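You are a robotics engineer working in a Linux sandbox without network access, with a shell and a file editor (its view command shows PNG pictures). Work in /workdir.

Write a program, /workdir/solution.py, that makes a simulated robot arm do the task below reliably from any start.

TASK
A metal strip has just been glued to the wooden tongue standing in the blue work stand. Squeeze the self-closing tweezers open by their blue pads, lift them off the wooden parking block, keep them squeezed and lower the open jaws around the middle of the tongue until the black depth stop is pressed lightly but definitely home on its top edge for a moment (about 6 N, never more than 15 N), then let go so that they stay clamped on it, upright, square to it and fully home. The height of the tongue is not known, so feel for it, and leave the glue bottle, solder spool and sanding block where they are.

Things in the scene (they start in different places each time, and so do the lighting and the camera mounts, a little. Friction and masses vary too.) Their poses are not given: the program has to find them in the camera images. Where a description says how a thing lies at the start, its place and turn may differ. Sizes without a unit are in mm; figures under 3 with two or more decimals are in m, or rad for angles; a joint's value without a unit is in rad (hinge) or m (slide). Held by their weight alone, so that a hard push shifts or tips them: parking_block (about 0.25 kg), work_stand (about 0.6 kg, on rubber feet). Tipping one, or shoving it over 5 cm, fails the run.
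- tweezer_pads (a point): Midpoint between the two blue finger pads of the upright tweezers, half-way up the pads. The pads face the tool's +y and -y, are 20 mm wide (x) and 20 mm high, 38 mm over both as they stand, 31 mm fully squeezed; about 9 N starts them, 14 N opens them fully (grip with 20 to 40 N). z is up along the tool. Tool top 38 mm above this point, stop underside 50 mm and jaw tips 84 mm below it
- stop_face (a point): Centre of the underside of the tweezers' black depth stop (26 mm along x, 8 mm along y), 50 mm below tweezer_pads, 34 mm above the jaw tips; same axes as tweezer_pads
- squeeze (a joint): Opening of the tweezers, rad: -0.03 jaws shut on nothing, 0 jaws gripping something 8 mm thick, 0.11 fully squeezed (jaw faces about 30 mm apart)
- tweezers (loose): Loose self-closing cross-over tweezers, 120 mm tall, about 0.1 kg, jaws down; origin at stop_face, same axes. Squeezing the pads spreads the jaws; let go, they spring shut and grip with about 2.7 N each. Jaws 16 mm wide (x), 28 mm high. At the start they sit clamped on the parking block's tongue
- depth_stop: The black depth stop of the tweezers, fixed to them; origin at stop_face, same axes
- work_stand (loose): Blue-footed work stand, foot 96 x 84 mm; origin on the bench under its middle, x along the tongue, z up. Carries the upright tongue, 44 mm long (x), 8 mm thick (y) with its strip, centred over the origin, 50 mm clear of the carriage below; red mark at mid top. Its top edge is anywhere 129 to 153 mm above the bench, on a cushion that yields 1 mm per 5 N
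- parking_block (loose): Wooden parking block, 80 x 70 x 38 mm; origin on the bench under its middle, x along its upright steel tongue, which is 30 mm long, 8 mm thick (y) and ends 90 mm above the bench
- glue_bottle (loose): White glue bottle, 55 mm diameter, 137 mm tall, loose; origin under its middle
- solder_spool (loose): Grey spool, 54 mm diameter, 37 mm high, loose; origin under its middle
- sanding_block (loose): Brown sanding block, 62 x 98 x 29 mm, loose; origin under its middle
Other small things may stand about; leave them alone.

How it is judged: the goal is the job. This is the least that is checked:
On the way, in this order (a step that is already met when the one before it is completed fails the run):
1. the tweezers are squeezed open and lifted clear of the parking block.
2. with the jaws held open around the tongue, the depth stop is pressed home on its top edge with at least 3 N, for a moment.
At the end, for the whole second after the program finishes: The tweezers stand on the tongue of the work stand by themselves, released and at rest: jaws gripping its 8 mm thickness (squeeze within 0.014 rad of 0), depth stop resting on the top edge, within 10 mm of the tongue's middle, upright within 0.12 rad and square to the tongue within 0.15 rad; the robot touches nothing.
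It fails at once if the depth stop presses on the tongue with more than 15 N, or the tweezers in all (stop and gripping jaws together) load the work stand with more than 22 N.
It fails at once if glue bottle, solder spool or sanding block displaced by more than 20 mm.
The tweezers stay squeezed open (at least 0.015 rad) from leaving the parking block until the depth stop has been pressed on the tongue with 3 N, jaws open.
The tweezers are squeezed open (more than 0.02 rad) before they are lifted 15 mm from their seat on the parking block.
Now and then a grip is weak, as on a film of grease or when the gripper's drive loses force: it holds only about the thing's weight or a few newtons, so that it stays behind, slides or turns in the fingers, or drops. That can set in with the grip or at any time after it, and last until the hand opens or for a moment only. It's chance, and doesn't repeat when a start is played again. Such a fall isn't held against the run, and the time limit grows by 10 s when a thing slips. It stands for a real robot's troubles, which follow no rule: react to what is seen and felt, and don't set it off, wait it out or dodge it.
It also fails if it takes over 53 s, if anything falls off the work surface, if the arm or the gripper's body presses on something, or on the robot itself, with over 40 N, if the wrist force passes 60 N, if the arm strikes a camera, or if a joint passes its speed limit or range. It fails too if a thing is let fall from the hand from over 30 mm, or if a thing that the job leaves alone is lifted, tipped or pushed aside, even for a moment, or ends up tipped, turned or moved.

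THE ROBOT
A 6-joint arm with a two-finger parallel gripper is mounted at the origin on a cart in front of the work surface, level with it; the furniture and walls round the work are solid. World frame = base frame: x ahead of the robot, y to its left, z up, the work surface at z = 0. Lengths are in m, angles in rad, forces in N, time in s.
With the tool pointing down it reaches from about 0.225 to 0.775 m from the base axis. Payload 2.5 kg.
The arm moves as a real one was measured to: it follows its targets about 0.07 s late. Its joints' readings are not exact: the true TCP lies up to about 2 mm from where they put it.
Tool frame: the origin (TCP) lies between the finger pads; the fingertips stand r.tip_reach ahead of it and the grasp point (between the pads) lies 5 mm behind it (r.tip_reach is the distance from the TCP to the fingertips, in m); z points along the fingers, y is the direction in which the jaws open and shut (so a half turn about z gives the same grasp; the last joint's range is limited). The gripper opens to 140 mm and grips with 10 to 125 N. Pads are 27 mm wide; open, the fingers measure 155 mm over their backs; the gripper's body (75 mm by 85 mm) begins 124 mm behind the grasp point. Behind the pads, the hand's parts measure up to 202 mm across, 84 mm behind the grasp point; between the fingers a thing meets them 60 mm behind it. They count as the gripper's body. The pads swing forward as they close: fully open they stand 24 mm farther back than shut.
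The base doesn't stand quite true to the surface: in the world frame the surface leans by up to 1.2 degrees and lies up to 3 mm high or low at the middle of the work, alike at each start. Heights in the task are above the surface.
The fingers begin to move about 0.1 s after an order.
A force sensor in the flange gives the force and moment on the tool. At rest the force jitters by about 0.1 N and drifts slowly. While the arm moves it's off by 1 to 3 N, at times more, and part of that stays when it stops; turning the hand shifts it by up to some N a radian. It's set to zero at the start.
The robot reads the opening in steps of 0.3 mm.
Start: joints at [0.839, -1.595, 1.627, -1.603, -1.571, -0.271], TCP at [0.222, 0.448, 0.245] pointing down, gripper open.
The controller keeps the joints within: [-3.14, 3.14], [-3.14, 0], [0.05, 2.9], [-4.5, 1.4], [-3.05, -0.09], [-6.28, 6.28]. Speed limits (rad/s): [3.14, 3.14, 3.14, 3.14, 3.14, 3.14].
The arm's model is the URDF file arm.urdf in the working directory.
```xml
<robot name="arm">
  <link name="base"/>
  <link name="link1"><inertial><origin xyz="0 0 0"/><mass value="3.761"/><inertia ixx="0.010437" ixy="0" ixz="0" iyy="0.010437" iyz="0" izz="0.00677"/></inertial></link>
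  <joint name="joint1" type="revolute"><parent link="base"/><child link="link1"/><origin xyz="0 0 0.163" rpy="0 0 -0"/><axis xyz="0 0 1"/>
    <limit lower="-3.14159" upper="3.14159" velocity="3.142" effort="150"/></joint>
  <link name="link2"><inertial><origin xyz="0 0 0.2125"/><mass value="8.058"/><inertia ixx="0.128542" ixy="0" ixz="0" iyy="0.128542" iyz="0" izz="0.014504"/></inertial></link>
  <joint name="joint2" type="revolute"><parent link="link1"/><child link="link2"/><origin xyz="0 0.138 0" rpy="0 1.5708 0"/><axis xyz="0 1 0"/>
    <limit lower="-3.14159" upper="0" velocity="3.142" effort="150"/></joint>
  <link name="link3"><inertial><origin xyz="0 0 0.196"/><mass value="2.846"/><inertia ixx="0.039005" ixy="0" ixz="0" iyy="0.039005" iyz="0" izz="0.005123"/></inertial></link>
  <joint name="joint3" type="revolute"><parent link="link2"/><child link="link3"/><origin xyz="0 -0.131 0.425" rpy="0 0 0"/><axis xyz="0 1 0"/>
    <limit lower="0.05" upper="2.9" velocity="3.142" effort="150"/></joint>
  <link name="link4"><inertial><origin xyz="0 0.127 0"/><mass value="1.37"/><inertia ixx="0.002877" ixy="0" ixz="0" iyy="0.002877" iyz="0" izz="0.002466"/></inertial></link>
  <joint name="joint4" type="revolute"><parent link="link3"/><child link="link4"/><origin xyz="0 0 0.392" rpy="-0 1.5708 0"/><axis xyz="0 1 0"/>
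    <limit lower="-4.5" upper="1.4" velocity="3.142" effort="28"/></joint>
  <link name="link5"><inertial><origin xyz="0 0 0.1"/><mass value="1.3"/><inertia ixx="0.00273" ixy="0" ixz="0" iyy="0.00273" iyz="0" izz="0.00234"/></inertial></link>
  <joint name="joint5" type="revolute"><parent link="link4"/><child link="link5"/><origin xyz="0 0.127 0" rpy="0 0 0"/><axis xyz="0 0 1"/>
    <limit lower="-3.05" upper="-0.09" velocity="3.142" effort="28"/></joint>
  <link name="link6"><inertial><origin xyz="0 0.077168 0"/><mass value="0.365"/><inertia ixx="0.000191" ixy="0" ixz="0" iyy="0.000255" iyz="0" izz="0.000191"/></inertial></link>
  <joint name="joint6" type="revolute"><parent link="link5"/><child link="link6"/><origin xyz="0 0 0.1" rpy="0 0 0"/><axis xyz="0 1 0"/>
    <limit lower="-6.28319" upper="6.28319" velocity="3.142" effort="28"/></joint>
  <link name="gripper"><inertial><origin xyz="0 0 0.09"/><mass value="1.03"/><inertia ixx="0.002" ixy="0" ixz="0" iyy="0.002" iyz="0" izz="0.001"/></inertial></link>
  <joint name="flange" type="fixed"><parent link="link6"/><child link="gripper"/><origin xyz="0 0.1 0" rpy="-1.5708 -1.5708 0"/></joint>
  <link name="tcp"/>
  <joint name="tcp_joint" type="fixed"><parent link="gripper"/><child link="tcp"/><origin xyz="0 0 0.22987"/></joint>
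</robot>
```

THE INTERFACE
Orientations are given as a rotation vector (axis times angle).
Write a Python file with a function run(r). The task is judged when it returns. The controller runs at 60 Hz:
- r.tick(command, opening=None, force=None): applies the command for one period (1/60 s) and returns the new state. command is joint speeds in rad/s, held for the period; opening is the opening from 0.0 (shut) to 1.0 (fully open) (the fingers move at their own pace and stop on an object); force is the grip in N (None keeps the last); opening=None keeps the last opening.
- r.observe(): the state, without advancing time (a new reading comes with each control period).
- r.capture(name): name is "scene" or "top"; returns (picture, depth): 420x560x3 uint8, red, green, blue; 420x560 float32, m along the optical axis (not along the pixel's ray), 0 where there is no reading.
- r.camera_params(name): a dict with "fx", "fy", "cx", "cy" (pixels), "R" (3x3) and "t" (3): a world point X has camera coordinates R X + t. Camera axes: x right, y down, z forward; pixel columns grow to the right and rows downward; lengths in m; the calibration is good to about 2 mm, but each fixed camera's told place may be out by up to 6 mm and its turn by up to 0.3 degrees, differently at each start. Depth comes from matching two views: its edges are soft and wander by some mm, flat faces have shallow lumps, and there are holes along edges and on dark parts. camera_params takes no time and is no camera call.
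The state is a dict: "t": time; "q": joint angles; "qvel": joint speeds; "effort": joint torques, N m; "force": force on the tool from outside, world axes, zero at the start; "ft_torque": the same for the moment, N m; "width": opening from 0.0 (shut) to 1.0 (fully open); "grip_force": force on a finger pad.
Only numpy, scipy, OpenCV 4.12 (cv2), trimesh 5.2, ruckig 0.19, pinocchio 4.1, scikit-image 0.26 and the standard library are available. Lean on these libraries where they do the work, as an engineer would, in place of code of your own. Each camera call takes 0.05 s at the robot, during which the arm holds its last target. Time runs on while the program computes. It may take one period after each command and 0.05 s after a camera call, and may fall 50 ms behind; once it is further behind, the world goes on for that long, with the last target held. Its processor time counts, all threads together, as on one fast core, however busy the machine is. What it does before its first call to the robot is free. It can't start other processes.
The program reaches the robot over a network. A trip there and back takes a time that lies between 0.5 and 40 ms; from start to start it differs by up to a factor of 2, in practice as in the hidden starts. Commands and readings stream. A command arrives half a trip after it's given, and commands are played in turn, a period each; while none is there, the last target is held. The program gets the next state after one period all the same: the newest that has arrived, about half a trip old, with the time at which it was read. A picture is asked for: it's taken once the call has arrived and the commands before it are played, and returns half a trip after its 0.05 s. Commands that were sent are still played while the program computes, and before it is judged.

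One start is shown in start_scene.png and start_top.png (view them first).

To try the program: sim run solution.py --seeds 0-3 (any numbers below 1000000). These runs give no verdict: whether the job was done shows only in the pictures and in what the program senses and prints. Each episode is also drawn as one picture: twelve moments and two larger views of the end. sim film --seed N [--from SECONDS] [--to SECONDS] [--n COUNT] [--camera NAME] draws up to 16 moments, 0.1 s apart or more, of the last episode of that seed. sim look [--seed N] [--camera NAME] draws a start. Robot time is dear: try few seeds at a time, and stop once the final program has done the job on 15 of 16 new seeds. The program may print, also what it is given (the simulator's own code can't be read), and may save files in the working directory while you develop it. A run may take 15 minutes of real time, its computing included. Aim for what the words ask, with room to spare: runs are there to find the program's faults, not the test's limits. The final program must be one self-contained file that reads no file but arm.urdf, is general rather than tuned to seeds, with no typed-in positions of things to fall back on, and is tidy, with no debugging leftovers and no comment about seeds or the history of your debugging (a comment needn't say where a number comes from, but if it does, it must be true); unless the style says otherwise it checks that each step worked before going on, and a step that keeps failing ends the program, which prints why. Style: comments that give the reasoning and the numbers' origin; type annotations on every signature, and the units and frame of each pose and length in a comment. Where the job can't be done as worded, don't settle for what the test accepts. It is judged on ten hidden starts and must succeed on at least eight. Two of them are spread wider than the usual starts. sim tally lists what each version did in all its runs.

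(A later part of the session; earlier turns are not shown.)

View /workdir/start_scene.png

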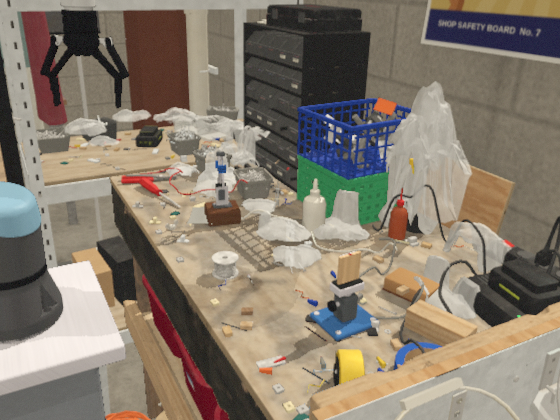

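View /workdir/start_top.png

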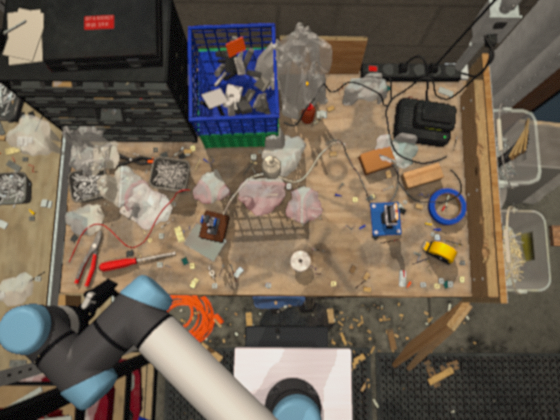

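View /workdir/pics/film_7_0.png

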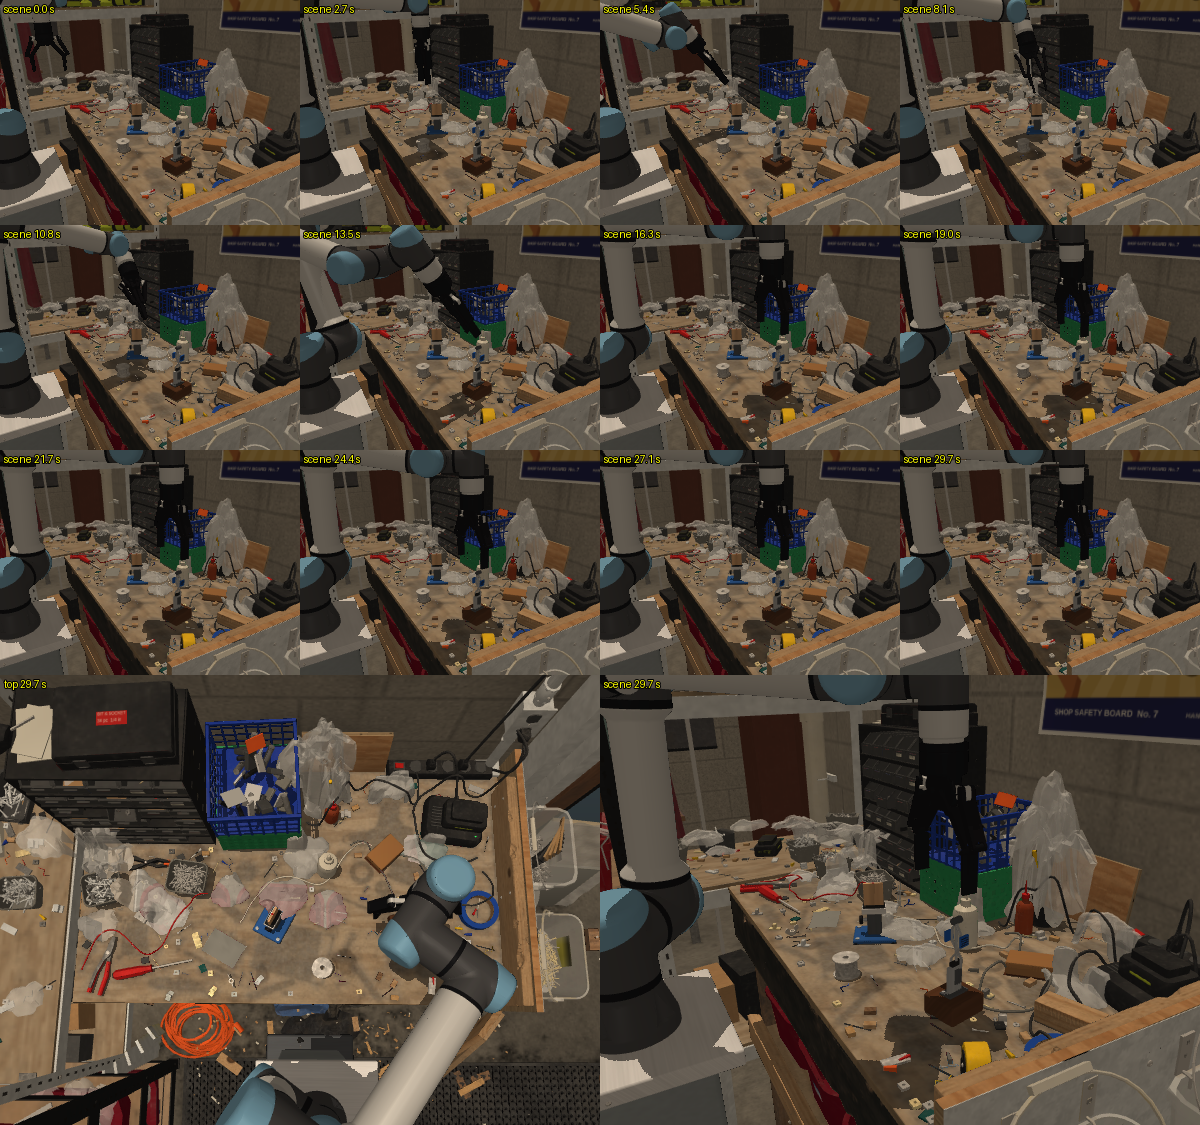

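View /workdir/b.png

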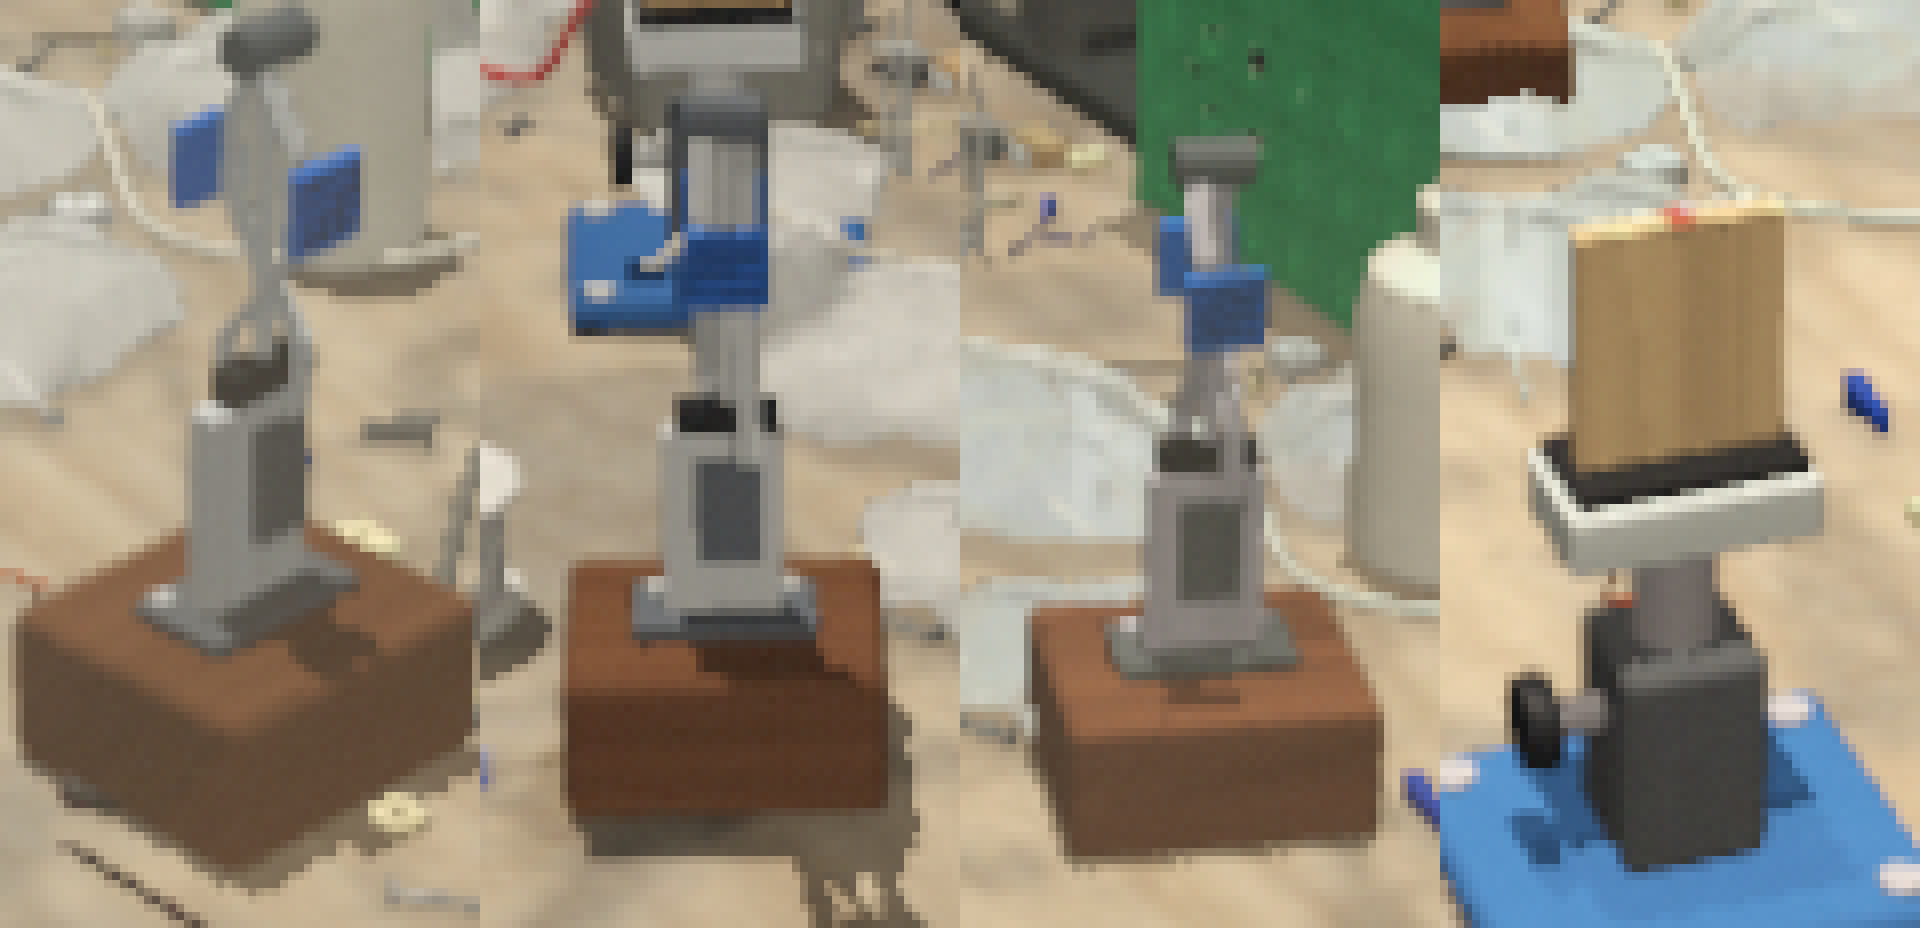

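```bash
cd /workdir; cat > dev/vis.py <<'E'
from __future__ import annotations
import itertools
from dataclasses import dataclass, replace
from typing import Any, Callable
import cv2, numpy as np
from scipy import ndimage, optimize
from scipy.spatial.transform import Rotation
cv2.setNumThreads(1)
Array=np.ndarray
MM=1e-3
def frame(position=(0,0,0),rotvec=(0,0,0)):
    T=np.eye(4);T[:3,:3]=cv2.Rodrigues(np.asarray(rotvec,float))[0];T[:3,3]=position;return T
def apply(T,p): return p@T[:3,:3].T+T[:3,3]
@dataclass
class Camera:
    focal:Array; centre:Array; pose:Array; blur:float
    def project(s,p):
        c=apply(np.linalg.inv(s.pose),p);return c[...,:2]/c[...,2:]*s.focal+s.centre
    def cloud(s,depth):
        v,u=np.indices(depth.shape)
        return apply(s.pose,np.dstack([(u-s.centre[0])/s.focal[0]*depth,(v-s.centre[1])/s.focal[1]*depth,depth]))
def camera(p,name):
    T=np.eye(4);T[:3,:3]=p['R'];T[:3,3]=p['t']
    return Camera(np.array([p['fx'],p['fy']]),np.array([p['cx'],p['cy']]),np.linalg.inv(T),{'top':1.0,'scene':.5}[name])
@dataclass
class View:
    camera:Camera; colour:Array; depth:Array
def view(cam,shots):
    D=np.array([s[1] for s in shots])
    return View(cam,np.mean([s[0] for s in shots],0,dtype=np.float32),D.sum(0)/np.maximum((D>0).sum(0),1))
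CORNERS=np.array(list(itertools.product((-.5,.5),repeat=3)))
FACES=np.array([[0,1,3,2],[4,5,7,6],[0,1,5,4],[2,3,7,6],[0,2,6,4],[1,3,7,5]])
def boxes(*rows):
    # layer, size x,y, z from, z to, centre y
    return [(l,(CORNERS*[sx,sy,z1-z0]+[0,cy,(z0+z1)/2])*MM) for l,sx,sy,z0,z1,cy in rows]
def placed(model,T,layer=0): return [(l+layer,apply(T,c)) for l,c in model]
FINE=4
def render(cam,model,origin,shape):
    lab=np.zeros((shape[0]*FINE,shape[1]*FINE),np.uint8)
    eye=cam.pose[:3,3]
    C=np.array([c for _,c in model]);mid=C.mean(1);fm=C[:,FACES].mean(2)
    facing=((fm-mid[:,None])*(eye-fm)).sum(2)>0
    px=np.round(((cam.project(C)-origin+.5)*FINE-.5)*16).astype(np.int32)
    for b in np.lexsort((-np.linalg.norm((mid-eye)[:,:2],axis=1),[l for l,_ in model])):
        for f in np.flatnonzero(facing[b]):
            cv2.fillConvexPoly(lab,px[b,FACES[f]],int(1+6*b+f),shift=4)
    return lab
class Patch:
    def __init__(s,v,model,margin=8):
        s.cam=v.camera;P=np.concatenate([c for _,c in model]);uv=s.cam.project(P)
        lo=np.clip(np.floor(uv.min(0))-margin,0,np.array(v.depth.shape[::-1])-2).astype(int);hi=np.maximum(np.ceil(uv.max(0))+margin,lo+2).astype(int)
        s.origin=lo;w=np.s_[lo[1]:hi[1],lo[0]:hi[0]]
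        s.img=v.colour[w];d=v.depth[w];s.shape=d.shape
        near=apply(np.linalg.inv(s.cam.pose),P)[:,2].min()-.04
        s.free=~ndimage.binary_dilation((d>0)&(d<near),iterations=2)
    def shrink(s,a): return cv2.GaussianBlur(cv2.resize(a,s.shape[::-1],interpolation=cv2.INTER_AREA),(0,0),s.cam.blur)
    def learn(s,model,gap):
        lab=render(s.cam,model,s.origin,s.shape)
        ids=np.unique(lab)
        cover=np.stack([s.shrink((lab==i).astype(np.float32)) for i in ids],-1)
        dist=ndimage.distance_transform_edt(cover[...,0]>.5)
        gap=gap+s.cam.blur
        out=(dist>gap).astype(np.float32)
        s.bg=cv2.GaussianBlur(s.img*out[...,None],(0,0),1.5+gap/3)/(cv2.GaussianBlur(out,(0,0),1.5+gap/3)[...,None]+1e-9)
        s.use=(dist<=gap+.5)&s.free
        A=cover[s.use][:,1:];y=(s.img-cover[...,:1]*s.bg)[s.use];w=np.ones(len(A))
        mean=A.T@s.img[s.use]/(A.sum(0)[:,None]+1e-6)
        for _ in range(2):
            col=np.linalg.solve(A.T@(A*w[:,None])+.3*np.eye(A.shape[1]),A.T@(y*w[:,None])+.3*mean)
            w=1/(1+((A@col-y)**2).mean(1)/SC**2)
        s.table=np.zeros((256,4),np.float32);s.table[1:,:3]=s.img[s.use].mean(0) if len(A) else 0;s.table[ids[1:],:3]=np.clip(col,0,255);s.table[0,3]=1
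    def draw(s,model):
        a=s.shrink(s.table.take(render(s.cam,model,s.origin,s.shape),axis=0));return a[...,:3]+a[...,3:]*s.bg
    def residual(s,model): return (s.draw(model)-s.img)[s.use]
SC=15.
def fit(views,build,steps,rounds=8,x0=None,prior=1e-3):
    x=np.zeros(len(steps)) if x0 is None else np.array(x0,float);steps=np.array(steps)
    ps=[Patch(v,build(x)) for v in views]
    for it in range(rounds):
        m=build(x)
        for p in ps:p.learn(m,2.0 if it<rounds//2 else 1.0)
        res=lambda m:np.concatenate([p.residual(m) for p in ps])
        e=res(m);w=1/(1+(e**2).mean(1)/(SC*(2 if it<rounds//2 else 1))**2)
        J=np.stack([(res(build(x+d))-res(build(x-d)))/2 for d in np.diag(steps)],-1)
        H=np.einsum('n,nci,ncj->ij',w,J,J);g=np.einsum('n,nci,nc->i',w,J,e)
        dx=-np.linalg.solve(H+SC**2*np.eye(len(x)),g)
        x=x+np.clip(dx*1.5,-3,3)*steps
    return x,np.sqrt(np.diag(np.linalg.inv(H+1e-6*np.eye(len(x)))))*SC*steps,ps,np.abs(dx).max()
def show(ps,model,s=5):
    o=[]
    for p in ps:
        a=np.hstack([p.img,np.where(p.use[...,None],p.draw(model),p.img*.5)]);a=cv2.resize(np.clip(a,0,255).astype(np.uint8)[...,::-1],None,fx=s,fy=s,interpolation=cv2.INTER_NEAREST);o.append(a)
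    return o
def tile(rows):
    R=[np.hstack([np.pad(a,((0,max(b.shape[0] for b in r)-a.shape[0]),(0,4),(0,0))) for a in r]) for r in rows]
    return np.vstack([np.pad(a,((0,4),(0,max(b.shape[1] for b in R)-a.shape[1]),(0,0))) for a in R])
BLOCK=boxes((0,80,70,0,38,0),(1,46,24,38,42,0),(2,30,8,42,90,0))
def tweezers(jaw=4,pad=19):
    return boxes((2,16,3,-34,-6,jaw+1.5),(2,16,3,-34,-6,-jaw-1.5),(3,26,8,0,8,0),(4,12,10,8,40,0),(5,20,3,40,60,pad-1.5),(5,20,3,40,60,1.5-pad),(5,12,16,40,77,0),(6,22,11,77,88,0))
FOOT=boxes((0,96,84,1,10,0),(1,28,26,10,58,0))
TONGUE=boxes((2,18,18,-80,-64,0),(3,58,28,-64,-53,0),(4,52,20,-53,-50,0),(5,44,8,-50,0,0),(6,4,8,0,.3,0))
def bench_plane(P):
    rad=np.hypot(P[...,0],P[...,1]);p=P[(rad>.225)&(rad<.775)&(np.abs(P[...,2])<.03)&(P[...,0]>.3)][::7]
    A=np.c_[p[:,:2],np.ones(len(p))];k=np.ones(len(p),bool)
    for tol in(.012,.008,.005,.004,.004):
        c=np.linalg.lstsq(A[k],p[k,2],rcond=None)[0];k=np.abs(A@c-p[:,2])<tol
    return c
def detect(v):
    P=v.camera.cloud(v.depth);c=bench_plane(P)
    h=np.where(v.depth>0,P[...,2]-P[...,:2]@c[:2]-c[2],0)
    R,G,B=v.colour.transpose(2,0,1)
    blue=(B>1.4*R+10)&(B>1.1*G);brown=(R>1.4*G)&(G>B)
    sm=ndimage.gaussian_filter(h,1.);rad=np.hypot(P[...,0],P[...,1])
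    peaks=np.argwhere((sm==ndimage.maximum_filter(sm,17))&(sm>.105)&(sm<.2)&(rad>.225)&(rad<.8))
    out=[]
    for i,j in peaks:
        w=np.s_[max(i-40,0):i+40,max(j-40,0):j+40]
        p=P[w];H=h[w];d=np.linalg.norm(p[...,:2]-P[i,j,:2],axis=2)
        top=(d<.045)&(H>sm[i,j]-.018);xy=p[top][:,:2].mean(0);d=np.linalg.norm(p[...,:2]-xy,axis=2)
        vec=np.linalg.eigh(np.cov(p[top][:,:2].T))[1][:,1]
        pads=blue[w]&(H>.07)&(d<.035)
        out.append(dict(xy=xy,h=np.percentile(H[top],80),yaw=np.arctan(vec[1]/vec[0]),foot=(blue[w]&(np.abs(H-.01)<.015)&(d<.06)).sum(),block=(brown[w]&(np.abs(H-.04)<.012)&(d<.05)).sum(),pads=pads.sum(),n=top.sum(),ij=(i,j)))
    return c,out
E
cat > dev/t1.py <<'E'
import sys;sys.path.insert(0,'dev')
from vis import *
import pickle,glob,time
np.set_printoptions(precision=4,suppress=True,linewidth=200)
for f in sorted(glob.glob('data/cap_*.pkl')):
    d=pickle.load(open(f,'rb'));V={n:view(camera(d[n+'_p'],n),d[n][:2]) for n in('top','scene')}
    t=time.time();c,o=detect(V['top']);print(c,time.time()-t)
    for k in o:
        if k['foot']+k['block']>0:print({a:np.round(b,3).tolist() for a,b in k.items()})
E
python3 dev/t1.py
```

```text
[-0.0027  0.0051  0.0024] 0.026594161987304688
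{'xy': [0.54, -0.519], 'h': 0.121, 'yaw': -0.024, 'foot': 128, 'block': 0, 'pads': 0, 'n': 623, 'ij': [208, 504]}
{'xy': [0.518, 0.117], 'h': 0.121, 'yaw': -0.452, 'foot': 413, 'block': 0, 'pads': 0, 'n': 62, 'ij': [218, 253]}
{'xy': [0.505, -0.236], 'h': 0.171, 'yaw': 0.395, 'foot': 6, 'block': 365, 'pads': 33, 'n': 28, 'ij': [219, 395]}
{'xy': [0.509, -0.52], 'h': 0.121, 'yaw': 0.039, 'foot': 91, 'block': 0, 'pads': 0, 'n': 597, 'ij': [220, 506]}
[-0.0046  0.0088 -0.0008] 0.02448892593383789
{'xy': [0.592, -0.513], 'h': 0.121, 'yaw': -0.059, 'foot': 68, 'block': 0, 'pads': 0, 'n': 563, 'ij': [172, 494]}
{'xy': [0.542, -0.151], 'h': 0.14, 'yaw': 0.42, 'foot': 457, 'block': 0, 'pads': 3, 'n': 63, 'ij': [193, 352]}
{'xy': [0.495, -0.513], 'h': 0.121, 'yaw': 0.1, 'foot': 65, 'block': 2, 'pads': 0, 'n': 582, 'ij': [208, 497]}
{'xy': [0.491, 0.13], 'h': 0.168, 'yaw': 0.37, 'foot': 0, 'block': 344, 'pads': 27, 'n': 28, 'ij': [212, 241]}
{'xy': [0.396, -0.515], 'h': 0.121, 'yaw': -0.03, 'foot': 0, 'block': 1, 'pads': 0, 'n': 623, 'ij': [247, 500]}
[-0.0056  0.0009  0.0038] 0.018538236618041992
{'xy': [0.484, -0.527], 'h': 0.121, 'yaw': -0.038, 'foot': 22, 'block': 0, 'pads': 0, 'n': 581, 'ij': [219, 503]}
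{'xy': [0.424, 0.058], 'h': 0.166, 'yaw': 0.126, 'foot': 0, 'block': 368, 'pads': 15, 'n': 28, 'ij': [243, 272]}
{'xy': [0.409, -0.132], 'h': 0.134, 'yaw': -0.015, 'foot': 529, 'block': 0, 'pads': 0, 'n': 67, 'ij': [250, 347]}
[-0.0014  0.0062  0.0074] 0.017978429794311523
{'xy': [0.577, -0.514], 'h': 0.119, 'yaw': -0.089, 'foot': 86, 'block': 0, 'pads': 0, 'n': 590, 'ij': [181, 487]}
{'xy': [0.559, 0.2], 'h': 0.133, 'yaw': -0.383, 'foot': 310, 'block': 0, 'pads': 0, 'n': 81, 'ij': [192, 219]}
{'xy': [0.536, -0.516], 'h': 0.119, 'yaw': 0.043, 'foot': 103, 'block': 0, 'pads': 0, 'n': 574, 'ij': [196, 496]}
{'xy': [0.439, -0.07], 'h': 0.161, 'yaw': 0.233, 'foot': 0, 'block': 293, 'pads': 17, 'n': 32, 'ij': [236, 323]}
[-0.0038  0.0052 -0.0027] 0.01919388771057129
{'xy': [0.58, 0.081], 'h': 0.162, 'yaw': 0.475, 'foot': 0, 'block': 314, 'pads': 17, 'n': 26, 'ij': [187, 261]}
{'xy': [0.526, -0.519], 'h': 0.121, 'yaw': 0.061, 'foot': 122, 'block': 28, 'pads': 0, 'n': 537, 'ij': [201, 494]}
{'xy': [0.462, -0.522], 'h': 0.121, 'yaw': 0.018, 'foot': 0, 'block': 26, 'pads': 0, 'n': 566, 'ij': [225, 499]}
{'xy': [0.438, -0.261], 'h': 0.142, 'yaw': -0.14, 'foot': 508, 'block': 0, 'pads': 5, 'n': 67, 'ij': [239, 396]}
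{'xy': [0.394, -0.52], 'h': 0.122, 'yaw': -0.012, 'foot': 0, 'block': 22, 'pads': 0, 'n': 622, 'ij': [251, 499]}
{'xy': [0.342, -0.521], 'h': 0.121, 'yaw': -0.043, 'foot': 0, 'block': 28, 'pads': 0, 'n': 607, 'ij': [272, 504]}
{'xy': [0.335, -0.517], 'h': 0.121, 'yaw': -0.013, 'foot': 0, 'block': 27, 'pads': 0, 'n': 640, 'ij': [275, 494]}
{'xy': [0.32, -0.519], 'h': 0.121, 'yaw': -0.148, 'foot': 0, 'block': 24, 'pads': 0, 'n': 500, 'ij': [284, 504]}
{'xy': [0.316, -0.515], 'h': 0.121, 'yaw': 0.36, 'foot': 0, 'block': 24, 'pads': 0, 'n': 418, 'ij': [287, 493]}
[-0.004   0.0047 -0.0033] 0.017995357513427734
{'xy': [0.572, -0.518], 'h': 0.121, 'yaw': -0.044, 'foot': 108, 'block': 0, 'pads': 0, 'n': 581, 'ij': [181, 494]}
{'xy': [0.539, -0.083], 'h': 0.166, 'yaw': -0.333, 'foot': 0, 'block': 329, 'pads': 13, 'n': 24, 'ij': [204, 324]}
{'xy': [0.506, -0.518], 'h': 0.121, 'yaw': 0.053, 'foot': 107, 'block': 0, 'pads': 0, 'n': 585, 'ij': [206, 498]}
{'xy': [0.475, 0.282], 'h': 0.136, 'yaw': -0.314, 'foot': 479, 'block': 0, 'pads': 6, 'n': 81, 'ij': [239, 183]}
```

```bash
cd /workdir; cat >> dev/vis.py <<'E'
def rough(v):
    P=v.camera.cloud(v.depth);c,o=detect(v);o=[k for k in o if k['n']<200]
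    s=max(o,key=lambda k:k['foot']);b=max(o,key=lambda k:k['block']*(k['pads']>2))
    up=np.array([-c[0],-c[1],1]);tilt=frame(rotvec=np.cross([0,0,1],up/np.linalg.norm(up)))
    def on(xy,yaw,h):
        T=frame([*xy,xy@c[:2]+c[2]])@tilt@frame(rotvec=[0,0,yaw]);T[:2,3]-=T[:2,2]*h;return T
    R,G,B=v.colour.transpose(2,0,1)
    flat=v.camera.cloud(np.ones_like(v.depth));e=v.camera.pose[:3,3];z=b['xy']@c[:2]+c[2]+.143
    flat=e+(flat-e)*((z-e[2])/(flat[...,2:]-e[2]))
    m=(B>1.3*R+5)&(B>1.1*G)&(np.linalg.norm(flat[...,:2]-b['xy'],axis=2)<.032)
    p=flat[m][:,:2];a=np.linalg.eigh(np.cov(p.T))[1][:,1];k=(p-p.mean(0))@a>0
    p0,p1=p[k].mean(0),p[~k].mean(0);a=p1-p0
    return on((p0+p1)/2,np.arctan(-a[0]/a[1]),.14),on(s['xy'],s['yaw'],s['h']),s['h']
E
cat > dev/t2.py <<'E'
import sys;sys.path.insert(0,'dev')
from vis import *
import pickle,glob,time
np.set_printoptions(precision=2,suppress=True,linewidth=200)
rows=[]
for f in sorted(glob.glob('data/cap_*.pkl')):
    d=pickle.load(open(f,'rb'));V={n:view(camera(d[n+'_p'],n),d[n][:2]) for n in('top','scene')}
    B,S,h=rough(V['top']);row=[]
    def bb(x):
        T=B@frame([x[0],x[1],0],[0,0,x[2]]);return placed(BLOCK,T)+placed(tweezers(),T@frame([0,0,.09]))
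    def bs(x):
        T=S@frame([x[0],x[1],0],[0,0,x[2]]);return placed(FOOT,T)+placed(TONGUE,T@frame([0,0,h+.004+x[3]]))
    for b,st in((bb,[.001,.001,.03]),(bs,[.001,.001,.03,.003])):
        t=time.time();x,sd,ps,dx=fit([V['top']],b,st);print(x*1e3,sd*1e3,round(dx,2),round(time.time()-t,2))
        row+=show(ps,b(x),4)
    rows.append(row)
cv2.imwrite('a.png',tile([rows[0]+rows[1],rows[2]+rows[3],rows[4]+rows[5]]))
E
OMP_NUM_THREADS=1 python3 dev/t2.py
```

View /workdir/a.png

```text
[ -4.47  -0.91 -55.83] [0.08 0.08 3.25] 0.04 0.05
[ -1.81  -3.75 -41.23  12.13] [0.12 0.09 3.03 0.94] 0.12 0.05
[ 2.19  0.05 -4.63] [0.08 0.07 3.04] 0.01 0.04
[-1.73  0.54 25.63 11.26] [0.09 0.07 2.38 0.41] 0.06 0.04
[  2.6   -0.73 -54.05] [0.1  0.08 4.12] 0.02 0.04
[ 1.32  0.48 95.4   4.48] [0.09 0.08 2.62 0.77] 0.04 0.04
[-1.73 -0.39 13.16] [0.09 0.08 3.44] 0.06 0.04
[  1.95  -5.9  -61.99  36.29] [0.08 0.11 3.   0.55] 0.48 0.04
[ -5.49  -1.43 -12.51] [0.08 0.08 4.2 ] 0.09 0.04
[ -0.94   1.49 -80.63  12.31] [0.08 0.07 2.4  0.44] 0.02 0.04
[ -1.59  -0.28 -78.44] [0.08 0.07 3.08] 0.04 0.04
[  -1.97    0.82 -113.41   12.13] [0.07 0.07 2.3  0.35] 0.04 0.04
```

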